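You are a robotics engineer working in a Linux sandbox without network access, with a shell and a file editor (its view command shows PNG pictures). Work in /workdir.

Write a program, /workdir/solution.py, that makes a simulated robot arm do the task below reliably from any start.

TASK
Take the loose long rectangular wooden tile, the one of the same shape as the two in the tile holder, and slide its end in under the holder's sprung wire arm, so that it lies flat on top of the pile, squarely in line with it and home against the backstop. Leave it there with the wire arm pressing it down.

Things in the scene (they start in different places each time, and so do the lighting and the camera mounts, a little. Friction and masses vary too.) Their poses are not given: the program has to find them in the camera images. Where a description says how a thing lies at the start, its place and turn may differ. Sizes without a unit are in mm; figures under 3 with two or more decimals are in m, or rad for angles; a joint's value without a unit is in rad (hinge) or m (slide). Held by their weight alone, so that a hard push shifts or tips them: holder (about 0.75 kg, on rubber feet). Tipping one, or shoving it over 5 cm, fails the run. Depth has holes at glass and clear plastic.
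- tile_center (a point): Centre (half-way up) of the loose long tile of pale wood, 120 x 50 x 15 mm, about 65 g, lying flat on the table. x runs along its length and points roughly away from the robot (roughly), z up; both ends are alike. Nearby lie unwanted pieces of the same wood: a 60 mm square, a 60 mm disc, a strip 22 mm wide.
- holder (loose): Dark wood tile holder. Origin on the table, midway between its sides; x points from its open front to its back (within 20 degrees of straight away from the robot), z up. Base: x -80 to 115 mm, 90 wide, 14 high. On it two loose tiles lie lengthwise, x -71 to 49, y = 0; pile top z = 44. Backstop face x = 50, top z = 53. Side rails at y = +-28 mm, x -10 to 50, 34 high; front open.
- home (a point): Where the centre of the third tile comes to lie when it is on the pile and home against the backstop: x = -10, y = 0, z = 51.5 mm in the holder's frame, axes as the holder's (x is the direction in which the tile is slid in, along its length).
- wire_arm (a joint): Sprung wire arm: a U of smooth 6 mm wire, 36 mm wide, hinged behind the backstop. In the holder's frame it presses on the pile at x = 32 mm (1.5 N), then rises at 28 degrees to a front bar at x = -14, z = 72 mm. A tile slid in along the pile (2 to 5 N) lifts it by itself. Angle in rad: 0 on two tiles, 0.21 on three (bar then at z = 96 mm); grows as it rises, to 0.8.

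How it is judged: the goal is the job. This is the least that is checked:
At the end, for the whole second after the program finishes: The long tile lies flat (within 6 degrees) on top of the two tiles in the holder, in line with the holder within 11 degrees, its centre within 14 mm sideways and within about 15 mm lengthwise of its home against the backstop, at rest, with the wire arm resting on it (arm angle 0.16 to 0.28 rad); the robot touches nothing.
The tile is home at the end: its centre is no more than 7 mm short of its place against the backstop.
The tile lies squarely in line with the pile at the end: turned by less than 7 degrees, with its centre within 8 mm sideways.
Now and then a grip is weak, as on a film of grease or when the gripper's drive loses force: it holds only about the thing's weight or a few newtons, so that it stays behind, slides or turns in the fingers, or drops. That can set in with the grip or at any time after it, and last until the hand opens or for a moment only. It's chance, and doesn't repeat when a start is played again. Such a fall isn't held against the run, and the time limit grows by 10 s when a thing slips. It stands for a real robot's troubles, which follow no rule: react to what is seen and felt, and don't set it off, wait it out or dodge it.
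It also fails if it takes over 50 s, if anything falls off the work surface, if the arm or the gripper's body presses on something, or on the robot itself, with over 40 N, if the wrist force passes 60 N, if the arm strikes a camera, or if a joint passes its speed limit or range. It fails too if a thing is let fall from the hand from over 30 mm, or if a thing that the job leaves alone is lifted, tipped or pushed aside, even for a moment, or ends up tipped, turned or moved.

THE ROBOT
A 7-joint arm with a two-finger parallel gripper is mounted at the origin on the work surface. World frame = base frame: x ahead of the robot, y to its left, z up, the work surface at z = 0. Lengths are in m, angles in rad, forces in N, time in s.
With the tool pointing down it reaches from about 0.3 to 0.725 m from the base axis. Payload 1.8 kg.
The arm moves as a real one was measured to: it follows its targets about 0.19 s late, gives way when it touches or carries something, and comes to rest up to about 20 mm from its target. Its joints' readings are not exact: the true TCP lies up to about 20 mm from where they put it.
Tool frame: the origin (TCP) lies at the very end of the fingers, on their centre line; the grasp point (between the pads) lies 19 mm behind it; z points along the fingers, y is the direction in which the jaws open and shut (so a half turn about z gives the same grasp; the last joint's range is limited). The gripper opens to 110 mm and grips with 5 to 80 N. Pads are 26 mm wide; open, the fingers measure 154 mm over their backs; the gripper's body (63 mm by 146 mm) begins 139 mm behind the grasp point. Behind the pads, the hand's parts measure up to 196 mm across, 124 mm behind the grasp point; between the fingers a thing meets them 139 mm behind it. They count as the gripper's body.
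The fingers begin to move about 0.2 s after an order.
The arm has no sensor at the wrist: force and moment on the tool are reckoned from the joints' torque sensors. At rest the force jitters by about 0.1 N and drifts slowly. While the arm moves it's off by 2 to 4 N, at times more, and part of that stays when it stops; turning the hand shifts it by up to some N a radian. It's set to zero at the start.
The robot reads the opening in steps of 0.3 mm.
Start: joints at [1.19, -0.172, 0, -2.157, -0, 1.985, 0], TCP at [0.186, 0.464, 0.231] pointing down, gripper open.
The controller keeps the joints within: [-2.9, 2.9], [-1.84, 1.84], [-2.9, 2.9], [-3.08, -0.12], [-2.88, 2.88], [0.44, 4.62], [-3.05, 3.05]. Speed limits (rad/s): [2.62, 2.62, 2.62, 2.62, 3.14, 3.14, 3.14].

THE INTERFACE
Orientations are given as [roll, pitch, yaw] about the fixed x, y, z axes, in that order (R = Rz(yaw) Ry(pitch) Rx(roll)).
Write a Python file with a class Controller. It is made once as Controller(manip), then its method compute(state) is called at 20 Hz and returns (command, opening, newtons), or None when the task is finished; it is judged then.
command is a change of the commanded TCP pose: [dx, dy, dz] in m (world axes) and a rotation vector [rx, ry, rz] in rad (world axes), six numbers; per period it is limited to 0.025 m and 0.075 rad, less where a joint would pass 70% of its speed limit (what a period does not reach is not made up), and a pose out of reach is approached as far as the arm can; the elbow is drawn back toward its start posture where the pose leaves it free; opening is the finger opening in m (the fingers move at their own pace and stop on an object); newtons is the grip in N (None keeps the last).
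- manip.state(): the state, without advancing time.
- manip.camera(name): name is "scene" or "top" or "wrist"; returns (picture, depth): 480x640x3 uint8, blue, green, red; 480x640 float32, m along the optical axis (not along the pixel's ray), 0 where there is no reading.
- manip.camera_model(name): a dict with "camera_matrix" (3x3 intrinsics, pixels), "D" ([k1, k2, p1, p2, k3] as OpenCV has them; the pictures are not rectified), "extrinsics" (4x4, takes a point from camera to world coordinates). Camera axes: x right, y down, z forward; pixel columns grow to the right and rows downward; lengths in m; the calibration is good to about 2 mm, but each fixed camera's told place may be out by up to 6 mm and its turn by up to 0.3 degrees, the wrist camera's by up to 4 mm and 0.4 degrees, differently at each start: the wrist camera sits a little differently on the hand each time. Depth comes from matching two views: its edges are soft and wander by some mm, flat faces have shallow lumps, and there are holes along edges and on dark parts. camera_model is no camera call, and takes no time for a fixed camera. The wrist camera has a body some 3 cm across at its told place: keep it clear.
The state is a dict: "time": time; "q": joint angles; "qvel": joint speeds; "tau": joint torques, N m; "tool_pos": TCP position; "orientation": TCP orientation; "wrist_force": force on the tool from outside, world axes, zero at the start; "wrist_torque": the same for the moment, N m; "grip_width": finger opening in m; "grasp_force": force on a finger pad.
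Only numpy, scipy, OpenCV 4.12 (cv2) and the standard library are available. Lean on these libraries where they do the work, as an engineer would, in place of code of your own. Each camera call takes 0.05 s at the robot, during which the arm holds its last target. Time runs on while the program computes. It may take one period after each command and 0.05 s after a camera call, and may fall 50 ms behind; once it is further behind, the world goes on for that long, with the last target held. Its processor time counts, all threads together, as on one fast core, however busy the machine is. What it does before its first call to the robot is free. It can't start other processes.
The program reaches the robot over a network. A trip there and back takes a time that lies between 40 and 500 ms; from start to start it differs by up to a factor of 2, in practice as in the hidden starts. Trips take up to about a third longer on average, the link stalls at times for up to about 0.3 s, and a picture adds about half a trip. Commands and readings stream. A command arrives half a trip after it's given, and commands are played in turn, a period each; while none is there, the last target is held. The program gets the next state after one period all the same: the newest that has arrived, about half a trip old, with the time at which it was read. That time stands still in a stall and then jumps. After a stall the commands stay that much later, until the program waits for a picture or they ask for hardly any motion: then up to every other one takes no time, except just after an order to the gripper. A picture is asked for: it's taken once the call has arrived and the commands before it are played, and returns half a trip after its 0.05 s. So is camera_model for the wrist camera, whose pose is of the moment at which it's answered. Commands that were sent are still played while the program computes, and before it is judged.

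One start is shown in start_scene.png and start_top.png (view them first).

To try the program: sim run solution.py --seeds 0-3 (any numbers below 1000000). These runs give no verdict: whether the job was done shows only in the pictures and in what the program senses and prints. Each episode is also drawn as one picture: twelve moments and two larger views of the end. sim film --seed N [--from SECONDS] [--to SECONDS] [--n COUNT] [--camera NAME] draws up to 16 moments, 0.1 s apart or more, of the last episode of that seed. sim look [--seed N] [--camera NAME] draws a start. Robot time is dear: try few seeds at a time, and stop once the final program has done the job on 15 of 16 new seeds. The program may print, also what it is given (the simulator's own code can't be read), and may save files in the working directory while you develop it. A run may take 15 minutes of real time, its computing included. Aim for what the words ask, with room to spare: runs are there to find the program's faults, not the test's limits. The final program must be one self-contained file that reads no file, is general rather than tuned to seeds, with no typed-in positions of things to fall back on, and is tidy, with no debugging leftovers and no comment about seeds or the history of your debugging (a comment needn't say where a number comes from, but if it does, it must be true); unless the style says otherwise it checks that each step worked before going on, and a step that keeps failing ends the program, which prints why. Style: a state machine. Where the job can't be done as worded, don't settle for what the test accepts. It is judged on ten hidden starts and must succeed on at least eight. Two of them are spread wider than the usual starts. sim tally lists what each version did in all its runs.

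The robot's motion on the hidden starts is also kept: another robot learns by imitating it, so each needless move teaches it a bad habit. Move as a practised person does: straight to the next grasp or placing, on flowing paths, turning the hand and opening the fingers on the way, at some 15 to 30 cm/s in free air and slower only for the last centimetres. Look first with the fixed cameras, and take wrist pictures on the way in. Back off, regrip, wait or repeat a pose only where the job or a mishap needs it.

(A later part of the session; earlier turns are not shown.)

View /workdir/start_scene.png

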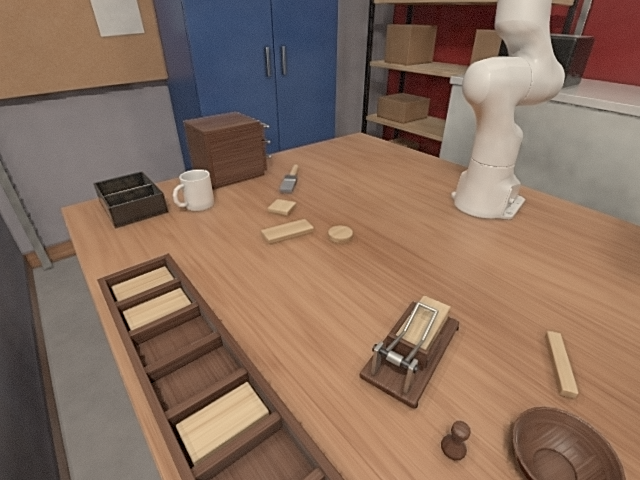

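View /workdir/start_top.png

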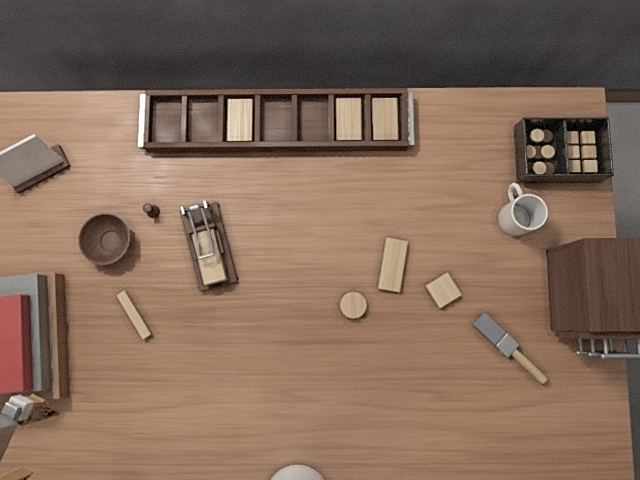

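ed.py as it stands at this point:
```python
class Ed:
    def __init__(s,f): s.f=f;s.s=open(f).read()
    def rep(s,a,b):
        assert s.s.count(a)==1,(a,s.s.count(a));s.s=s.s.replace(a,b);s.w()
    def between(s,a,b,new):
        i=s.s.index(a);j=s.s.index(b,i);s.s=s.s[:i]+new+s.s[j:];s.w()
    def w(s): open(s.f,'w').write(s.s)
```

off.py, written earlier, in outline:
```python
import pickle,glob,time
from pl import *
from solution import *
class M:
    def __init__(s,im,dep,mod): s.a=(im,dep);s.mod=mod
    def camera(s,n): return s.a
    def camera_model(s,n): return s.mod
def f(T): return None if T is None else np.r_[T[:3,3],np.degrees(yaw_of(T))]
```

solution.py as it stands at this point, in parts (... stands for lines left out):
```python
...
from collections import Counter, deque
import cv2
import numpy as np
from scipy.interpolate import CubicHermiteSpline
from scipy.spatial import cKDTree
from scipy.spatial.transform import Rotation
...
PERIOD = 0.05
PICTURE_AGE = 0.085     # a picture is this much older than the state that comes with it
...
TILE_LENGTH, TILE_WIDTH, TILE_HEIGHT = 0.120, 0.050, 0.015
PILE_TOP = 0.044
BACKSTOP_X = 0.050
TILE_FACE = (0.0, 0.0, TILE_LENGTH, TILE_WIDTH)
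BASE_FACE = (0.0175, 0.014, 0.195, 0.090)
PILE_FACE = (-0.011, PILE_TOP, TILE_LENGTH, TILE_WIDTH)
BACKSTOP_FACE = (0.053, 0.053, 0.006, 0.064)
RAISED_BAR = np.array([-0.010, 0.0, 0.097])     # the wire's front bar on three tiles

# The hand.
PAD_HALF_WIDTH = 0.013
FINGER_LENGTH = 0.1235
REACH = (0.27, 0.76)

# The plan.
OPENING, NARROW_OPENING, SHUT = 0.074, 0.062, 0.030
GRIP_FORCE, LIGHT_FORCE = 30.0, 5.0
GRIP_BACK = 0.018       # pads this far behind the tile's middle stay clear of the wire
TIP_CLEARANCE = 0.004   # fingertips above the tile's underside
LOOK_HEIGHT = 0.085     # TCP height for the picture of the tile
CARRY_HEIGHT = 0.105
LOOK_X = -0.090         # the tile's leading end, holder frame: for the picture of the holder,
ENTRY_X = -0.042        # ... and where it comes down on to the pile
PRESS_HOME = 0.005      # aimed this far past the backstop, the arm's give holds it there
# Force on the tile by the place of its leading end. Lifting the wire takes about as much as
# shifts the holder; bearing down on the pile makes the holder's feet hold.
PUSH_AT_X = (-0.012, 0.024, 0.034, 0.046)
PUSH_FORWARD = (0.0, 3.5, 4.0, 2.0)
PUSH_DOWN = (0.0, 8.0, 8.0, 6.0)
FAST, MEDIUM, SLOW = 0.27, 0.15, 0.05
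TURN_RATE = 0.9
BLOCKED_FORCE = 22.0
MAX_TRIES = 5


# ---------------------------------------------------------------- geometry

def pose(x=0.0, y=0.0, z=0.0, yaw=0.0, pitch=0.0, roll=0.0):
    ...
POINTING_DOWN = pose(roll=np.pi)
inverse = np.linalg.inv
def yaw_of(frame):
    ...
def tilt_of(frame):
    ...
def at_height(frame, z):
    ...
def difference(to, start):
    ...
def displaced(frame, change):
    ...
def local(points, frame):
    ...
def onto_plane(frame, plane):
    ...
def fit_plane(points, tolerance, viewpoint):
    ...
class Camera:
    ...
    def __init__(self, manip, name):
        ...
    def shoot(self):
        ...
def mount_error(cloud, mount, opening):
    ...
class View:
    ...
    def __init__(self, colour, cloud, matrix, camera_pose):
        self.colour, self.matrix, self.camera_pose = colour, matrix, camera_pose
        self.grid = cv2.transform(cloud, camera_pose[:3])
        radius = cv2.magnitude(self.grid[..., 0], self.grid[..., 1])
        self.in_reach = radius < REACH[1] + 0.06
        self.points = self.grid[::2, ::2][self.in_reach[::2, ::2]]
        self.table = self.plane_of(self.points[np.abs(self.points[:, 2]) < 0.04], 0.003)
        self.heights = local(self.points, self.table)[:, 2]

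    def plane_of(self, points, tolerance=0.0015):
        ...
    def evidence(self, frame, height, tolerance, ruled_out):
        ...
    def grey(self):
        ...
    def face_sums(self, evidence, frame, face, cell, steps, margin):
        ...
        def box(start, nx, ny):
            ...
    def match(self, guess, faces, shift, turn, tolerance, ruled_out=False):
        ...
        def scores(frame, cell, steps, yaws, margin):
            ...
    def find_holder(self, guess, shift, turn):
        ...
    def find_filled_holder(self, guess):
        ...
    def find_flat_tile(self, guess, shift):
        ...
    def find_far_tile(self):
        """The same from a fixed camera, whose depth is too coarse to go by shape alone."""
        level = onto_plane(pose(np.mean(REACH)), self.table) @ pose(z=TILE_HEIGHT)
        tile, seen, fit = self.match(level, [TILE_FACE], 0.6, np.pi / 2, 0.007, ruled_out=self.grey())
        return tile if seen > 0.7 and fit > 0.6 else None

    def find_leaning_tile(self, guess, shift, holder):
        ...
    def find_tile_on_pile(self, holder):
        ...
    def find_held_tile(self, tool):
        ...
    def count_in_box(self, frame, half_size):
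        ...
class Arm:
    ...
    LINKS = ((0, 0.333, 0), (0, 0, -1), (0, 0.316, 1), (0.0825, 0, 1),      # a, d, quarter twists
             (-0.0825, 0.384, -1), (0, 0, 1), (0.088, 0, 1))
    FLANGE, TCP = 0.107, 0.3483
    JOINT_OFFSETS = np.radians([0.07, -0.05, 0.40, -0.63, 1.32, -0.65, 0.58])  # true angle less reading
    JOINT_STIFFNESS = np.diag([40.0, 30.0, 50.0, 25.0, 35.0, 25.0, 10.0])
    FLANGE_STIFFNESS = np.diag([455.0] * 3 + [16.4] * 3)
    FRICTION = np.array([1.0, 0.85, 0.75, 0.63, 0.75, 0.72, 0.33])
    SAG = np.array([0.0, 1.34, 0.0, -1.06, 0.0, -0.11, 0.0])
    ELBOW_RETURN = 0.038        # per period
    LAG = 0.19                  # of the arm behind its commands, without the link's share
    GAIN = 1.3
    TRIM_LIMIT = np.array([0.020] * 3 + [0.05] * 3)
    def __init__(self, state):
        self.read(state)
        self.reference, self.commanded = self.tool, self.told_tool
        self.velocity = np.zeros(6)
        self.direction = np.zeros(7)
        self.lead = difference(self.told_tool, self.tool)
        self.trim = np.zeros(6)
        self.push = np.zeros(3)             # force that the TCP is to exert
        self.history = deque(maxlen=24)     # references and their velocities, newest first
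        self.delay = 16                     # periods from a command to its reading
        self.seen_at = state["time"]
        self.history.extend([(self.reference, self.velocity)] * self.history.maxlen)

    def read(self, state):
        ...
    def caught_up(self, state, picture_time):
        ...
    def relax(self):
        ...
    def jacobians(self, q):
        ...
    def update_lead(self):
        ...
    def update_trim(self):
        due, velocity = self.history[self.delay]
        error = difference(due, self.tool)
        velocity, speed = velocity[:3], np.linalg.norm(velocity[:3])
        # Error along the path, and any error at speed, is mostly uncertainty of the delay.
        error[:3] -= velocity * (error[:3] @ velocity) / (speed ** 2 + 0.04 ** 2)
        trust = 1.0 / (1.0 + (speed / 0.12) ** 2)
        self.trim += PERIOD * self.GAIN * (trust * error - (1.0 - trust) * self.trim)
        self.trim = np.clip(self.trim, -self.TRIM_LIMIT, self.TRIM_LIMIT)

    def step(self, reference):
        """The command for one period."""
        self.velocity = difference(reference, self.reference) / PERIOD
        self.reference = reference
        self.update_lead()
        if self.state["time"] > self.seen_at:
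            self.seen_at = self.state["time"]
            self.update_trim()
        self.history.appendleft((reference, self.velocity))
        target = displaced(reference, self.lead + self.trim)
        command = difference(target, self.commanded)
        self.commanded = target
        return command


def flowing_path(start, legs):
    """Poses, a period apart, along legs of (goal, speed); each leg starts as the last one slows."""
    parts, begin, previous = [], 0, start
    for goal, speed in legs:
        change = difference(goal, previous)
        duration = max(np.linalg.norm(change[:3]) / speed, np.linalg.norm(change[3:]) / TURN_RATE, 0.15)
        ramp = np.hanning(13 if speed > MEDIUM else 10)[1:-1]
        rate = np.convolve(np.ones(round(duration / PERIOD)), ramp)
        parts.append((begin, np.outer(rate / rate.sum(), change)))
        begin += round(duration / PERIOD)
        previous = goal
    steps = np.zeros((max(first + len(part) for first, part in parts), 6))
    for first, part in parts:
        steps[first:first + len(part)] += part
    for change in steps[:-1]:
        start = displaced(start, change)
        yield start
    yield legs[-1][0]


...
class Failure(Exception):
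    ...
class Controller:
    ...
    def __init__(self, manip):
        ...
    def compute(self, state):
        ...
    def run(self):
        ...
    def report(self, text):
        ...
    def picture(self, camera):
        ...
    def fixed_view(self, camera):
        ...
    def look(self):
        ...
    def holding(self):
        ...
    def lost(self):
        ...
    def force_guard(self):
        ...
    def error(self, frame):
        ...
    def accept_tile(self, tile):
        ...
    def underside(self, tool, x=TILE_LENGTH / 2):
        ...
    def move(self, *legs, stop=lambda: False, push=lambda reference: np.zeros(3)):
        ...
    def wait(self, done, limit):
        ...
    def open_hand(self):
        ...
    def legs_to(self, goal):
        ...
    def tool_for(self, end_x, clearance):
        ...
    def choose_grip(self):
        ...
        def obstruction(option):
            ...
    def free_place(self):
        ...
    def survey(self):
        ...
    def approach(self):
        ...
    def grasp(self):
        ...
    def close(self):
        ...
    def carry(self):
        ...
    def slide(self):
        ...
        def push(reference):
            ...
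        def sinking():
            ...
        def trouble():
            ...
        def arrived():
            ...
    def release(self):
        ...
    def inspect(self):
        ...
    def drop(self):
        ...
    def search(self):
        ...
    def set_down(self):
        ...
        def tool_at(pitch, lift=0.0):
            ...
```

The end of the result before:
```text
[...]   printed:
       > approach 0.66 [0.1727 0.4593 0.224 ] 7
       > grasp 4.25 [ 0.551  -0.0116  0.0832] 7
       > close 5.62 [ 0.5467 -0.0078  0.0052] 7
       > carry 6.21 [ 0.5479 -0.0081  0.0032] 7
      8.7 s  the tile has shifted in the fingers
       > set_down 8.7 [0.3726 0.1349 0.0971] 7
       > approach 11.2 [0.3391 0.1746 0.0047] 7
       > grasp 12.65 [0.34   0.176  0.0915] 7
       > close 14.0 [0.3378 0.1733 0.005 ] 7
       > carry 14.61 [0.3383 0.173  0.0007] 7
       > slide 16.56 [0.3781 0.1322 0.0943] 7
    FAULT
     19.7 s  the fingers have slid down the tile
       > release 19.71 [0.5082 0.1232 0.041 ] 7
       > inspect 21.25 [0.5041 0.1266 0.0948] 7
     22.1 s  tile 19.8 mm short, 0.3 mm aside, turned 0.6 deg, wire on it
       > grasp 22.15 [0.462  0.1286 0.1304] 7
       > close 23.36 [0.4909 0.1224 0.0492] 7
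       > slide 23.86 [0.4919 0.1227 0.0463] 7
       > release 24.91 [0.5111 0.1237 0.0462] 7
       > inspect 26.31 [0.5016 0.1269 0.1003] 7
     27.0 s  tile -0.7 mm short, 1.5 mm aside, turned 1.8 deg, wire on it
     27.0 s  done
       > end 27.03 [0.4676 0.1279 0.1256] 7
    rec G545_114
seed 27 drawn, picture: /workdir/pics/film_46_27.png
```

```bash
cd /workdir; python3 an.py G545_114 U599_-40; sim film --seed 27 --from 6 --to 12.5 --n 16 --camera scene;  sim film --seed 25 --from 11 --to 15 --n 12 --camera scene
```

View /workdir/pics/a.png

```text
held [18.057   0.2175 -8.4872] [-0.0126 -5.7092 -0.5168] 0.360424
held [ 18.5479   0.2447 -13.8568] [ 0.1011 -0.1032 -0.593 ] 0.36326444
holder moved [-0.0008 -0.0009 -0.0002 -0.081 ]
held [14.4621 -0.9693 10.5975] [  1.7013 -41.1217  -0.9504] 0.34939432
held [ 14.5225  -0.5284 -10.4766] [-0.21    0.4708  0.1907] 0.3584728
holder moved [ 0.0008 -0.0009  0.0003 -0.3458]
picture: /workdir/pics/part_0_27.png
picture: /workdir/pics/part_1_25.png
```

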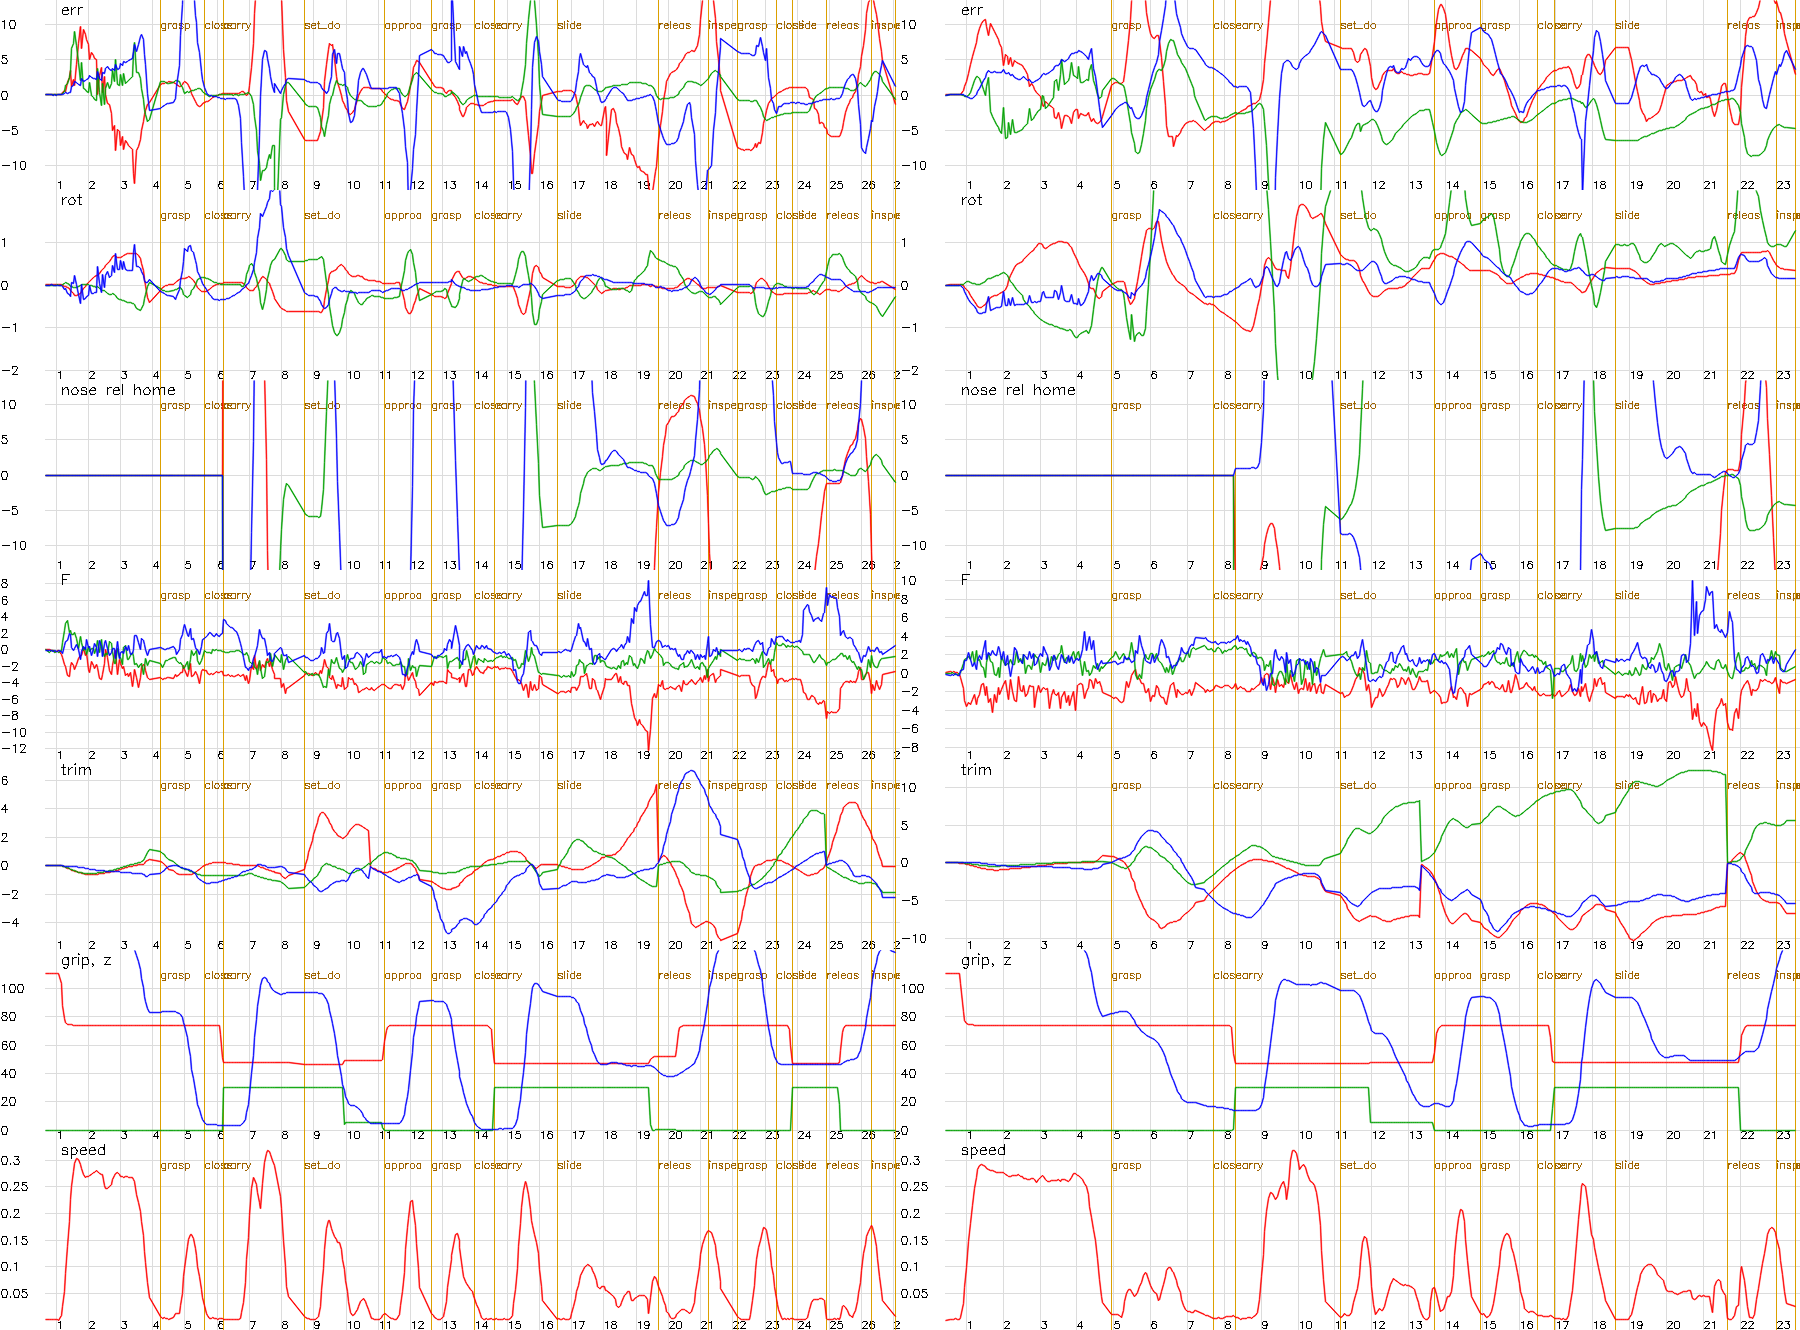

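```bash
cd /workdir; python3 - <<'E'
from ed import Ed
e=Ed('solution.py');rep=e.rep
rep("        self.push = np.zeros(3)             #","        self.offset = np.zeros(6)           # the lasting part of the trim, as after a clipped command\n        self.push = np.zeros(3)             #")
rep("self.TRIM_LIMIT, self.TRIM_LIMIT)\n","""self.TRIM_LIMIT, self.TRIM_LIMIT)
        if not self.push.any():
            lasting = 0.4 * PERIOD * trust * self.trim
            self.offset = np.clip(self.offset + lasting, -2 * self.TRIM_LIMIT, 2 * self.TRIM_LIMIT)
            self.trim -= lasting
""")
rep("self.lead + self.trim)","self.lead + self.trim + self.offset)")
rep("TURN_RATE = 0.9","TURN_RATE, TILT_RATE = 0.9, 0.45")
rep("max(np.linalg.norm(change[:3]) / speed, np.linalg.norm(change[3:]) / TURN_RATE, 0.15)","max(np.linalg.norm(change[:3]) / speed, np.linalg.norm(change[3:5]) / TILT_RATE,\n                       abs(change[5]) / TURN_RATE, 0.15)")
rep("self.in_reach = radius < REACH[1] + 0.06","self.in_reach = (radius > REACH[0] - 0.08) & (radius < REACH[1] + 0.06)")
rep("seen > 0.7 and fit > 0.6 else","seen > 0.85 and fit > 0.5 else")
rep("REACH = (0.27, 0.76)","REACH = (0.27, 0.76)    # distances from the base axis at which a thing can be handled")
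E
awk 'length>120{print FILENAME": "FNR}' solution.py; python3 -m pyflakes solution.py 2>&1|head -3; sed -n '1,60p;275,900p' solution.py
```

```text
solution.py: 695
"""Slide the loose long tile in under the tile holder's wire arm.

The top camera finds the tile and the holder roughly. A wrist picture on the way in to each
then places it in the frame of the arm's own readings, so that their error drops out.

States: survey -> approach -> grasp -> close -> carry -> slide -> release -> inspect.
After a slip:   search (tile lost), set_down (tile shifted in the fingers), or a new grasp.

Poses are 4x4 matrices; units are m, rad, N and s. A tile's frame lies in the middle of its
top face, x along its length and z up.
"""
from collections import Counter, deque

import cv2
import numpy as np
from scipy.interpolate import CubicHermiteSpline
from scipy.spatial import cKDTree
from scipy.spatial.transform import Rotation

cv2.setNumThreads(1)

PERIOD = 0.05
PICTURE_AGE = 0.085     # a picture is this much older than the state that comes with it

# The things. A face is a level rectangle: (centre x, height, length, width).
TILE_LENGTH, TILE_WIDTH, TILE_HEIGHT = 0.120, 0.050, 0.015
PILE_TOP = 0.044
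BACKSTOP_X = 0.050
TILE_FACE = (0.0, 0.0, TILE_LENGTH, TILE_WIDTH)
BASE_FACE = (0.0175, 0.014, 0.195, 0.090)
PILE_FACE = (-0.011, PILE_TOP, TILE_LENGTH, TILE_WIDTH)
BACKSTOP_FACE = (0.053, 0.053, 0.006, 0.064)
RAISED_BAR = np.array([-0.010, 0.0, 0.097])     # the wire's front bar on three tiles

# The hand.
PAD_HALF_WIDTH = 0.013
FINGER_LENGTH = 0.1235
REACH = (0.27, 0.76)    # distances from the base axis at which a thing can be handled

# The plan.
OPENING, NARROW_OPENING, SHUT = 0.074, 0.062, 0.030
GRIP_FORCE, LIGHT_FORCE = 30.0, 5.0
GRIP_BACK = 0.018       # pads this far behind the tile's middle stay clear of the wire
TIP_CLEARANCE = 0.004   # fingertips above the tile's underside
LOOK_HEIGHT = 0.085     # TCP height for the picture of the tile
CARRY_HEIGHT = 0.105
LOOK_X = -0.090         # the tile's leading end, holder frame: for the picture of the holder,
ENTRY_X = -0.042        # ... and where it comes down on to the pile
PRESS_HOME = 0.005      # aimed this far past the backstop, the arm's give holds it there
# Force on the tile by the place of its leading end. Lifting the wire takes about as much as
# shifts the holder; bearing down on the pile makes the holder's feet hold.
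PUSH_AT_X = (-0.012, 0.024, 0.034, 0.046)
PUSH_FORWARD = (0.0, 3.5, 4.0, 2.0)
PUSH_DOWN = (0.0, 8.0, 8.0, 6.0)
FAST, MEDIUM, SLOW = 0.27, 0.15, 0.05
TURN_RATE, TILT_RATE = 0.9, 0.45
BLOCKED_FORCE = 22.0
MAX_TRIES = 5


                on_pile = inverse(pile) @ tile
                is_pile = abs(on_pile[2, 3]) < 0.008 and np.hypot(*on_pile[:2, 3]) < 0.03
                if seen > 0.6 and fit > 0.7 and not is_pile:
                    return tile
        return None

    def find_tile_on_pile(self, holder):
        level = holder @ pose(-0.030, 0.0, PILE_TOP + TILE_HEIGHT)
        tile, seen, fit = self.match(level, [TILE_FACE], 0.045, 0.3, 0.003)
        return tile if seen > 0.5 and fit > 0.7 else None

    def find_held_tile(self, tool):
        x, y, z = local(self.points, tool).T
        held = (np.abs(y) < 0.018) & (np.hypot(x, z) < 0.08) & (z > -0.05) & (self.heights > 0.02)
        if held.sum() < 100:
            return None
        plane = self.plane_of(self.points[held])
        normal = plane[:3, 2] @ (tool @ POINTING_DOWN)[:3, :3]
        guess = onto_plane(tool @ POINTING_DOWN @ pose(pitch=np.arctan2(normal[0], normal[2])), plane)
        tile, seen, fit = self.match(guess, [TILE_FACE], 0.07, 0.1, 0.007)
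        return tile if seen > 0.5 and fit > 0.6 else None

    def count_in_box(self, frame, half_size):
        return np.count_nonzero(np.all(np.abs(local(self.points, frame)) < half_size, axis=1))


# ---------------------------------------------------------------- moving

class Arm:
    """Makes the TCP's reading follow a reference pose.

    The arm acts as a spring with friction in its joints. The command leads the reference by
    the stretch that friction and sag take up, plus a slow integral of the remaining error.
    """

    LINKS = ((0, 0.333, 0), (0, 0, -1), (0, 0.316, 1), (0.0825, 0, 1),      # a, d, quarter twists
             (-0.0825, 0.384, -1), (0, 0, 1), (0.088, 0, 1))
    FLANGE, TCP = 0.107, 0.3483
    JOINT_OFFSETS = np.radians([0.07, -0.05, 0.40, -0.63, 1.32, -0.65, 0.58])  # true angle less reading
    JOINT_STIFFNESS = np.diag([40.0, 30.0, 50.0, 25.0, 35.0, 25.0, 10.0])
    FLANGE_STIFFNESS = np.diag([455.0] * 3 + [16.4] * 3)
    FRICTION = np.array([1.0, 0.85, 0.75, 0.63, 0.75, 0.72, 0.33])
    SAG = np.array([0.0, 1.34, 0.0, -1.06, 0.0, -0.11, 0.0])
    ELBOW_RETURN = 0.038        # per period
    LAG = 0.19                  # of the arm behind its commands, without the link's share
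    GAIN = 1.3
    TRIM_LIMIT = np.array([0.020] * 3 + [0.05] * 3)

    def __init__(self, state):
        self.read(state)
        self.reference, self.commanded = self.tool, self.told_tool
        self.velocity = np.zeros(6)
        self.direction = np.zeros(7)
        self.lead = difference(self.told_tool, self.tool)
        self.trim = np.zeros(6)
        self.offset = np.zeros(6)           # the lasting part of the trim, as after a clipped command
        self.push = np.zeros(3)             # force that the TCP is to exert
        self.history = deque(maxlen=24)     # references and their velocities, newest first
        self.delay = 16                     # periods from a command to its reading
        self.seen_at = state["time"]
        self.history.extend([(self.reference, self.velocity)] * self.history.maxlen)

    def read(self, state):
        self.state = state
        roll, pitch, yaw = state["orientation"]
        self.jacobian = self.jacobians(state["q"])[0]
        self.told_tool = pose(*state["tool_pos"], yaw, pitch, roll)
        self.tool = displaced(self.told_tool, self.jacobian @ self.JOINT_OFFSETS)
        self.speed = np.linalg.norm(self.jacobian[:3] @ state["qvel"])

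    def caught_up(self, state, picture_time):
        """After a picture: all commands have been played, and the quickest call tells the delay."""
        self.read(state)
        self.delay = min(self.delay, round((self.LAG + picture_time / 1.5) / PERIOD))
        self.history.extend([(self.reference, np.zeros(6))] * self.history.maxlen)

    def relax(self):
        """Stop pushing, and forget the correction built up against a contact."""
        self.push, self.trim = np.zeros(3), np.zeros(6)

    def jacobians(self, q):
        """At the TCP and at the flange."""
        frame, frames = np.eye(4), []
        for (a, d, twist), angle in zip(self.LINKS, q):
            frame = frame @ pose(a, roll=twist * np.pi / 2) @ pose(z=d, yaw=angle)
            frames.append(frame)
        axes, origins = np.array(frames)[:, :3, 2], np.array(frames)[:, :3, 3]
        return [np.vstack([np.cross(axes, origins[-1] + length * axes[-1] - origins).T, axes.T])
                for length in (self.TCP, self.FLANGE)]

    def update_lead(self):
        q = self.state["q"] + np.linalg.pinv(self.jacobian) @ difference(self.reference, self.tool)
        tcp, flange = self.jacobians(q)
        solve = np.linalg.pinv(tcp)
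        joint_step = solve @ self.velocity * PERIOD - (np.eye(7) - solve @ tcp)[2] * q[2] * self.ELBOW_RETURN
        self.direction = np.clip(self.direction + joint_step / 0.002, -1.0, 1.0)
        stiffness = self.JOINT_STIFFNESS + flange.T @ self.FLANGE_STIFFNESS @ flange
        torque = self.FRICTION * self.direction - self.SAG + self.push @ tcp[:3]
        lead = tcp @ (np.linalg.solve(stiffness, torque) - self.JOINT_OFFSETS)
        self.lead += 0.5 * (lead - self.lead)

    def update_trim(self):
        due, velocity = self.history[self.delay]
        error = difference(due, self.tool)
        velocity, speed = velocity[:3], np.linalg.norm(velocity[:3])
        # Error along the path, and any error at speed, is mostly uncertainty of the delay.
        error[:3] -= velocity * (error[:3] @ velocity) / (speed ** 2 + 0.04 ** 2)
        trust = 1.0 / (1.0 + (speed / 0.12) ** 2)
        self.trim += PERIOD * self.GAIN * (trust * error - (1.0 - trust) * self.trim)
        self.trim = np.clip(self.trim, -self.TRIM_LIMIT, self.TRIM_LIMIT)
        if not self.push.any():
            lasting = 0.4 * PERIOD * trust * self.trim
            self.offset = np.clip(self.offset + lasting, -2 * self.TRIM_LIMIT, 2 * self.TRIM_LIMIT)
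            self.trim -= lasting

    def step(self, reference):
        """The command for one period."""
        self.velocity = difference(reference, self.reference) / PERIOD
        self.reference = reference
        self.update_lead()
        if self.state["time"] > self.seen_at:
            self.seen_at = self.state["time"]
            self.update_trim()
        self.history.appendleft((reference, self.velocity))
        target = displaced(reference, self.lead + self.trim + self.offset)
        command = difference(target, self.commanded)
        self.commanded = target
        return command


def flowing_path(start, legs):
    """Poses, a period apart, along legs of (goal, speed); each leg starts as the last one slows."""
    parts, begin, previous = [], 0, start
    for goal, speed in legs:
        change = difference(goal, previous)
        duration = max(np.linalg.norm(change[:3]) / speed, np.linalg.norm(change[3:5]) / TILT_RATE,
                       abs(change[5]) / TURN_RATE, 0.15)
        ramp = np.hanning(13 if speed > MEDIUM else 10)[1:-1]
        rate = np.convolve(np.ones(round(duration / PERIOD)), ramp)
        parts.append((begin, np.outer(rate / rate.sum(), change)))
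        begin += round(duration / PERIOD)
        previous = goal
    steps = np.zeros((max(first + len(part) for first, part in parts), 6))
    for first, part in parts:
        steps[first:first + len(part)] += part
    for change in steps[:-1]:
        start = displaced(start, change)
        yield start
    yield legs[-1][0]


# ---------------------------------------------------------------- the task

class Failure(Exception):
    """The job cannot go on."""


class Controller:
    """Each state yields reference poses and returns the next state."""

    def __init__(self, manip):
        self.manip = manip
        self.wrist = Camera(manip, "wrist")
        self.arm = Arm(manip.state())
        self.mount = inverse(self.arm.told_tool) @ self.wrist.told_pose
        self.mount_checked = False
        self.fixed = [Camera(manip, name) for name in ("top", "scene")]
        self.opening, self.force = self.arm.state["grip_width"], GRIP_FORCE
        self.tile = self.holder = self.table = None     # as last seen
        self.holder_start = None
        self.held = None                                # the tile in the tool frame
        self.last_held_at = None                        # the tool's pose when it last held it
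        self.view = self.obstacles = None
        self.on_pile = False
        self.misses = 0                                 # searches that found nothing
        self.machine = self.run()

    def compute(self, state):
        self.arm.read(state)
        if self.holding():
            self.last_held_at = self.arm.tool
        reference = next(self.machine, None)
        if reference is None:
            return None
        return self.arm.step(reference), self.opening, self.force

    def run(self):
        state, tries = self.survey, Counter()
        try:
            while state is not None:
                tries[state.__name__] += 1
                if tries[state.__name__] > MAX_TRIES:
                    raise Failure(f"step '{state.__name__}' was tried {MAX_TRIES} times")
                state = yield from state()
        except Failure as reason:
            print(f"Giving up: {reason}.")

    def report(self, text):
        print(f"{self.arm.state['time']:5.1f} s  {text}")

    # ---- senses

    def picture(self, camera):
        """A picture, its points, and the tool's pose at the moment it was taken."""
        before = self.manip.state()
        colour, cloud = camera.shoot()
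        after = self.manip.state()
        duration = max(after["time"] - before["time"], PICTURE_AGE)
        self.arm.caught_up(after, duration)
        joints = CubicHermiteSpline([-duration, 0.0], [before["q"], after["q"]], [before["qvel"], after["qvel"]])
        return colour, cloud, displaced(self.arm.tool, self.arm.jacobian @ (joints(-PICTURE_AGE) - after["q"]))

    def fixed_view(self, camera):
        return View(*self.picture(camera)[:2], camera.matrix, camera.told_pose)

    def look(self):
        """Take a wrist picture once the arm has all but stopped."""
        yield from self.wait(lambda: self.arm.speed < 0.03, 0.6)
        colour, cloud, tool = self.picture(self.wrist)
        if not self.mount_checked:
            self.mount[:3, 3] -= mount_error(cloud, self.mount, self.arm.state["grip_width"])
            self.mount_checked = True
        self.view = View(colour, cloud, self.wrist.matrix, tool @ self.mount)
        self.table = self.view.table

    def holding(self):
        return abs(self.arm.state["grip_width"] - TILE_WIDTH) < 0.006

    def lost(self):
        return not self.holding()

    def force_guard(self):
        """A test for the tool being pressed much harder than it is now."""
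        rest = np.array(self.arm.state["wrist_force"])
        return lambda: np.linalg.norm(self.arm.state["wrist_force"] - rest) > BLOCKED_FORCE

    def error(self, frame):
        """From the TCP to its reference, in the axes of a frame."""
        return (self.arm.reference - self.arm.tool)[:3, 3] @ frame[:3, :3]

    def accept_tile(self, tile):
        """Both ends are alike: lead with the one that needs the least turning."""
        self.tile = tile if tile[:3, 0] @ self.holder[:3, 0] >= 0 else tile @ pose(yaw=np.pi)
        lie = inverse(self.holder) @ self.tile
        self.on_pile = (abs(lie[2, 3] - PILE_TOP - TILE_HEIGHT) < 0.005 and tilt_of(lie) < 0.1
                        and -0.08 < lie[0, 3] < 0.0 and abs(lie[1, 3]) < 0.025 and abs(yaw_of(lie)) < 0.4)

    def underside(self, tool, x=TILE_LENGTH / 2):
        """A point of the held tile's underside, by default its leading end, in the holder's frame."""
        return (inverse(self.holder) @ tool @ self.held @ [x, 0.0, -TILE_HEIGHT, 1.0])[:3]

    # ---- motions

    def move(self, *legs, stop=lambda: False, push=lambda reference: np.zeros(3)):
        """Follow the legs; brake and return False if told to stop."""
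        for reference in flowing_path(self.arm.reference, legs):
            if stop():
                velocity, self.arm.push = self.arm.velocity, np.zeros(3)
                for share in (0.75, 0.5, 0.25, 0.0):
                    yield displaced(self.arm.reference, velocity * share * PERIOD)
                return False
            self.arm.push = push(reference)
            yield reference
        return True

    def wait(self, done, limit):
        for _ in range(round(limit / PERIOD)):
            if done():
                return True
            yield self.arm.reference
        return done()

    def open_hand(self):
        self.arm.relax()
        self.opening = OPENING
        opened = yield from self.wait(lambda: self.arm.state["grip_width"] > TILE_WIDTH + 0.004, 2.0)
        if not opened:
            raise Failure("the hand does not open")

    def legs_to(self, goal):
        """Legs to a pose in free air, rising first if the hand is low."""
        here = self.arm.reference
        if here[2, 3] > LOOK_HEIGHT - 0.01 or np.linalg.norm(difference(goal, here)[:2]) < 0.03:
            return [(goal, FAST)]
        return [(displaced(here, np.r_[0.0, 0.0, CARRY_HEIGHT - here[2, 3], np.zeros(3)]), FAST), (goal, FAST)]

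    def tool_for(self, end_x, clearance):
        """Tool pose that holds the tile in line with the pile, its leading end at end_x."""
        tile = self.holder @ pose(end_x - TILE_LENGTH / 2, 0.0, PILE_TOP + TILE_HEIGHT + clearance)
        return tile @ inverse(self.held)

    def choose_grip(self):
        """Grip pose and opening, the usual ones unless something is in the fingers' way."""
        def obstruction(option):
            grip, opening = option
            return sum(self.view.count_in_box(grip @ pose(0.0, side * (opening / 2 + 0.004), -0.014),
                                              [PAD_HALF_WIDTH + 0.003, 0.006, 0.012])
                       for side in (-1, 1)) // 10

        return min(((self.tile @ pose(-back, 0.0, TIP_CLEARANCE - TILE_HEIGHT) @ POINTING_DOWN, opening)
                    for back in (GRIP_BACK, GRIP_BACK + 0.02) for opening in (OPENING, NARROW_OPENING)),
                   key=obstruction)

    def free_place(self):
        """The nearest place on the table with room for the tile and the fingers."""
        here = self.arm.reference
        offsets = np.mgrid[-0.4:0.4:0.02, -0.4:0.4:0.02].reshape(2, -1).T
        places = here[:2, 3] + offsets[np.argsort(np.linalg.norm(offsets, axis=1))]
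        radius = np.linalg.norm(places, axis=1)
        free = (radius > REACH[0] + 0.07) & (radius < REACH[1] - 0.10) & (places[:, 0] > 0.2)
        for along in (-0.03, 0.02, 0.07):
            free &= self.obstacles.query(places + along * here[:2, 0])[0] > 0.065
        if not free.any():
            raise Failure("no room to set the tile down")
        return onto_plane(pose(*places[free][0], yaw=yaw_of(here)), self.table)

    # ---- states

    def survey(self):
        """Find the holder and the tile with a fixed camera."""
        for camera in self.fixed:
            view = self.fixed_view(camera)
            self.holder = view.find_holder(pose(np.mean(REACH)), 0.6, 0.7)
            tile = view.find_far_tile()
            if self.holder is not None and tile is not None:
                self.accept_tile(tile)
                self.table, self.holder_start = view.table, self.holder[:2, 3]
                on_tile = np.all(np.abs(local(view.points, tile)[:, :2]) < [0.07, 0.035], axis=1)
                self.obstacles = cKDTree(view.points[(view.heights > 0.010) & ~on_tile, :2])
                return self.approach
        self.report("tile or holder not seen")
        yield self.arm.reference
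        return self.survey

    def approach(self):
        """Go above the tile and look at it."""
        self.opening = OPENING
        above = self.tile @ pose(-GRIP_BACK)
        height = LOOK_HEIGHT + max(0.0, local(self.tile[:3, 3], self.table)[2] - TILE_HEIGHT)
        goal = at_height(above, height) @ POINTING_DOWN
        if np.linalg.norm(difference(goal, self.arm.reference)[:2]) > 0.15:
            legs = self.legs_to(at_height(above, height + 0.03) @ POINTING_DOWN) + [(goal, MEDIUM)]
        else:
            legs = self.legs_to(goal)
        yield from self.move(*legs)
        yield from self.look()
        tile = self.view.find_flat_tile(self.tile, 0.05)
        if tile is None:
            tile = self.view.find_leaning_tile(self.tile, 0.05, self.holder)
        if tile is None:
            self.report("the tile is not where it was expected")
            return self.search
        self.accept_tile(tile)
        return self.grasp

    def grasp(self):
        """Come down with a finger on either side of the tile."""
        grip, self.opening = self.choose_grip()
        legs = [(grip @ pose(z=-0.016), MEDIUM), (grip, SLOW)]
        offset = difference(self.arm.reference, grip)
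        if np.linalg.norm((offset[:3] @ grip[:3, :3])[:2]) > 0.02 or np.linalg.norm(offset[3:]) > 0.15:
            legs.insert(0, (grip @ pose(z=-0.055), MEDIUM))
        if not (yield from self.move(*legs, stop=self.force_guard())):
            self.report("the fingers met something on the way down")
            return self.approach
        yield from self.wait(lambda: np.all(np.abs(self.error(grip)) < [0.005, 0.003, 0.0025]), 1.0)
        return self.close

    def close(self):
        """Close the fingers, and check that they hold the tile firmly."""
        self.opening, self.force = SHUT, GRIP_FORCE
        firm = yield from self.wait(lambda: self.arm.state["grasp_force"] > GRIP_FORCE / 2, 1.4)
        if not self.holding():
            self.report("the fingers did not close on the tile")
            yield from self.open_hand()
            return self.approach
        if not firm:
            self.report("the grip is weak")
            yield from self.open_hand()
            return self.close
        x, _, z = local(self.tile[:3, 3], self.arm.tool)
        self.held = pose(x, 0.0, z) @ POINTING_DOWN
        return self.slide if self.on_pile else self.carry

    def carry(self):
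        """Bring the tile in front of the holder and look at both together."""
        goal = at_height(self.holder @ pose(LOOK_X - TILE_LENGTH / 2 - self.held[0, 3]), CARRY_HEIGHT - 0.01)
        goal = goal @ POINTING_DOWN
        x, y, z = self.underside(self.arm.tool)
        at_wire = -0.03 < x < BACKSTOP_X and abs(y) < 0.04 and z > 0.03
        if (yield from self.move(*([(goal, MEDIUM)] if at_wire else self.legs_to(goal)), stop=self.lost)):
            yield from self.look()
        if self.lost():
            return self.drop
        tool = self.view.camera_pose @ inverse(self.mount)
        tile = self.view.find_held_tile(tool)
        if tile is None:        # seen edge on: it hangs from the fingers
            self.held = POINTING_DOWN @ pose(pitch=np.pi / 2) @ pose(GRIP_BACK, 0.0, TILE_HEIGHT / 2)
        else:
            self.held = inverse(tool) @ tile
        hand = inverse(self.held) @ POINTING_DOWN
        tips = hand[2, 3] + TILE_HEIGHT
        if tilt_of(hand) > 0.07 or not -0.05 < hand[0, 3] < -0.008 or not -0.002 < tips < 0.010:
            self.report("the tile has shifted in the fingers")
            return self.set_down
        holder = self.view.find_holder(self.holder, 0.035, 0.15)
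        if holder is None:
            self.report("the holder is not where it was expected")
            holder = self.fixed_view(self.fixed[1]).find_holder(self.holder, 0.1, 0.5)
            self.holder = self.holder if holder is None else holder
            return self.carry
        self.holder = holder
        return self.slide

    def slide(self):
        """Glide down on to the pile, in under the wire and up to the backstop."""
        blocked = self.force_guard()

        def push(reference):
            x = self.underside(reference)[0]
            return self.holder[:3, :3] @ [np.interp(x, PUSH_AT_X, PUSH_FORWARD), 0.0, -np.interp(x, PUSH_AT_X, PUSH_DOWN)]

        def sinking():
            return (self.underside(self.arm.tool)[0] > -0.005
                    and self.underside(self.arm.tool, -GRIP_BACK)[2] < PILE_TOP - 0.0025)

        def trouble():
            return self.lost() or blocked() or sinking()

        def arrived():
            x, y, _ = self.underside(self.arm.tool)
            return x > BACKSTOP_X - 0.001 and abs(y) < 0.003 and self.arm.speed < 0.015

        legs = [(self.tool_for(BACKSTOP_X + PRESS_HOME, 0.0005), SLOW)]
        if not self.on_pile:
            legs.insert(0, (self.tool_for(ENTRY_X, 0.003), 2 * SLOW))
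        if (yield from self.move(*legs, stop=trouble, push=push)):
            yield from self.wait(lambda: arrived() or trouble(), 1.0)
        if self.lost():
            return self.drop
        if sinking():
            self.report("the fingers have slid down the tile")
            return self.release
        x, _, z = self.underside(self.arm.tool)
        if x < -0.005 or z > PILE_TOP + 0.008:
            self.report("the way in is blocked")
            yield from self.move((self.tool_for(LOOK_X, 0.025), MEDIUM))
            self.on_pile = False
            return self.carry
        return self.release

    def release(self):
        """Let go and lift the hand clear."""
        yield from self.open_hand()
        self.tile = self.arm.tool @ self.held
        clear = self.arm.reference @ pose(z=-0.025)
        yield from self.move((clear, MEDIUM), (self.holder @ pose(-0.070, 0.0, 0.125) @ POINTING_DOWN, MEDIUM))
        return self.inspect

    def inspect(self):
        """Check that the tile lies home, square and under the wire."""
        yield from self.look()
        holder = self.view.find_filled_holder(self.holder)
        if holder is None:
            self.report("the holder is not seen")
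            return self.inspect
        self.holder = holder
        tile = self.view.find_tile_on_pile(holder)
        if tile is None:
            self.report("the tile is not on the pile")
            return self.search
        self.accept_tile(tile)
        lie = inverse(holder) @ self.tile
        short, aside, turned = BACKSTOP_X - TILE_LENGTH / 2 - lie[0, 3], lie[1, 3], yaw_of(lie)
        wire_up = self.view.count_in_box(holder @ pose(*RAISED_BAR), [0.015, 0.015, 0.008]) > 10
        self.report(f"tile {short * 1000:.1f} mm short, {aside * 1000:.1f} mm aside, "
                    f"turned {np.degrees(turned):.1f} deg, wire {'on it' if wire_up else 'not on it'}")
        if short < 0.003 and abs(aside) < 0.005 and abs(turned) < 0.07 and wire_up:
            self.report("done")
            return None
        if np.linalg.norm(holder[:2, 3] - self.holder_start) > 0.04:
            raise Failure("the holder is being pushed away")
        return self.grasp

    def drop(self):
        """The tile has left the fingers."""
        self.report("the tile has slipped out of the fingers")
        self.tile = self.last_held_at @ self.held
        yield from self.open_hand()
        return self.search

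    def search(self):
        """Look for the tile from above the place where it was last known."""
        self.opening = OPENING
        wider = 0.06 * self.misses
        above = pose(*self.tile[:2, 3], 0.15 + wider, yaw_of(self.arm.reference)) @ pose(-0.05 - wider) @ POINTING_DOWN
        radius = np.linalg.norm(above[:2, 3])
        above[:2, 3] *= np.clip(radius, REACH[0] + 0.03, REACH[1] - 0.08) / radius
        yield from self.move(*self.legs_to(above))
        yield from self.look()
        tile = self.view.find_flat_tile(self.tile, 0.2)
        if tile is None:
            tile = self.view.find_leaning_tile(self.tile, 0.12, self.holder)
        if tile is not None:
            self.accept_tile(tile)
            return self.grasp if np.linalg.norm((tile - self.arm.tool)[:2, 3]) < 0.09 else self.approach
        for camera in self.fixed:
            tile = self.fixed_view(camera).find_far_tile()
            if tile is not None:
                self.accept_tile(tile)
                return self.approach
        self.report("the tile is not seen")
        self.misses += 1
        return self.search

    def set_down(self):
        """Lay a shifted tile flat on the table, pivoting it on its lowest edge, and let go."""
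        place = self.free_place()
        hand = inverse(self.held) @ POINTING_DOWN
        droop = -np.arctan2(hand[0, 2], hand[0, 0])
        edge = pose(np.copysign(TILE_LENGTH / 2, droop), 0.0, -TILE_HEIGHT)
        self.tile = place @ pose(-hand[0, 3], 0.0, TILE_HEIGHT)

        def tool_at(pitch, lift=0.0):
            x, _, z = local((self.tile @ edge @ pose(pitch=pitch) @ inverse(edge) @ hand)[:3, 3], place)
            return place @ pose(x, 0.0, max(z, TIP_CLEARANCE) + lift) @ POINTING_DOWN

        over = max(0.02, self.arm.reference[2, 3] - tool_at(droop)[2, 3])
        if not (yield from self.move((tool_at(droop, over), FAST), (tool_at(droop, 0.01), MEDIUM), stop=self.lost)):
            return self.drop
        self.force = LIGHT_FORCE
        arc = np.linspace(droop, 0.0, 2 + int(abs(droop) / 0.4))
        yield from self.move(*[(tool_at(pitch), 1.5 * SLOW) for pitch in arc], stop=self.force_guard())
        yield from self.wait(lambda: self.arm.speed < 0.015, 0.6)
        yield from self.open_hand()
        return self.approach
```

```bash
cd /workdir; cat > off4.py <<'E'
from off import *
for fn in sorted(glob.glob('data/r_*')):
    log,pics,mods=pickle.load(open(fn,'rb'));o=[]
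    for p in pics:
      if p['n']=='wrist' and p['next']=='grasp':
        c=Camera(M(p['im'],p['dep'],mods['wrist']),'');v=View(*c.shoot(),c.matrix,p['tool']@p['mount'])
        m=np.all(abs(local(v.grid,p['tile']))<[.055,.02,.004],-1)
        b,gg,r=cv2.split(v.colour.astype(np.float32));w=(r-b)/(r+gg+b+1);o.append(round(float(np.percentile(w[m],5)/np.median(w[::2,::2][v.in_reach[::2,::2]][abs(v.heights)<.004])),2))
    I=[i for i,l in enumerate(log) if l['name']=='slide'];i0=I[0];F=[]
    for l in log[i0:]:
        if l['name']!='slide' or (inverse(l['holder'])@l['tool']@l['held']@[.06,0,0,1])[0]>-.02:break
        F.append(np.linalg.norm(l['st']['wrist_force']-log[i0]['st']['wrist_force']))
    print(fn,o,'F peak %.1f sustained %.1f'%(max(F),max(min(F[i:i+3]) for i in range(len(F)-2))))
E
python3 off4.py
```

```text
data/r_465_60.pkl [0.56] F peak 3.1 sustained 2.6
data/r_505_326.pkl [0.5] F peak 3.5 sustained 3.2
data/r_563_148.pkl [0.63] F peak 4.3 sustained 2.3
data/r_577_22.pkl [0.75] F peak 3.5 sustained 2.3
data/r_581_128.pkl [0.72] F peak 2.1 sustained 1.9
data/r_596_221.pkl [0.56] F peak 2.4 sustained 1.9
data/r_635_116.pkl [0.57] F peak 3.4 sustained 2.6
data/r_643_139.pkl [0.6] F peak 3.1 sustained 2.2
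data/r_A547_118.pkl [0.58, 0.6] F peak 3.1 sustained 1.9
data/r_B536_202.pkl [0.74, 0.73] F peak 3.4 sustained 2.5
data/r_C536_202.pkl [0.74] F peak 3.7 sustained 3.2
data/r_D599_16.pkl [0.6, 0.57] F peak 2.1 sustained 1.8
data/r_E606_87.pkl [0.67, 0.77] F peak 4.8 sustained 2.7
data/r_G545_114.pkl [0.66, 0.71, 0.67] F peak 4.0 sustained 3.7
data/r_H545_206.pkl [0.57, 0.74] F peak 3.2 sustained 2.4
data/r_T542_217.pkl [0.56, 0.6] F peak 1.8 sustained 1.3
data/r_U599_-40.pkl [0.52, 0.57] F peak 3.3 sustained 2.7
```

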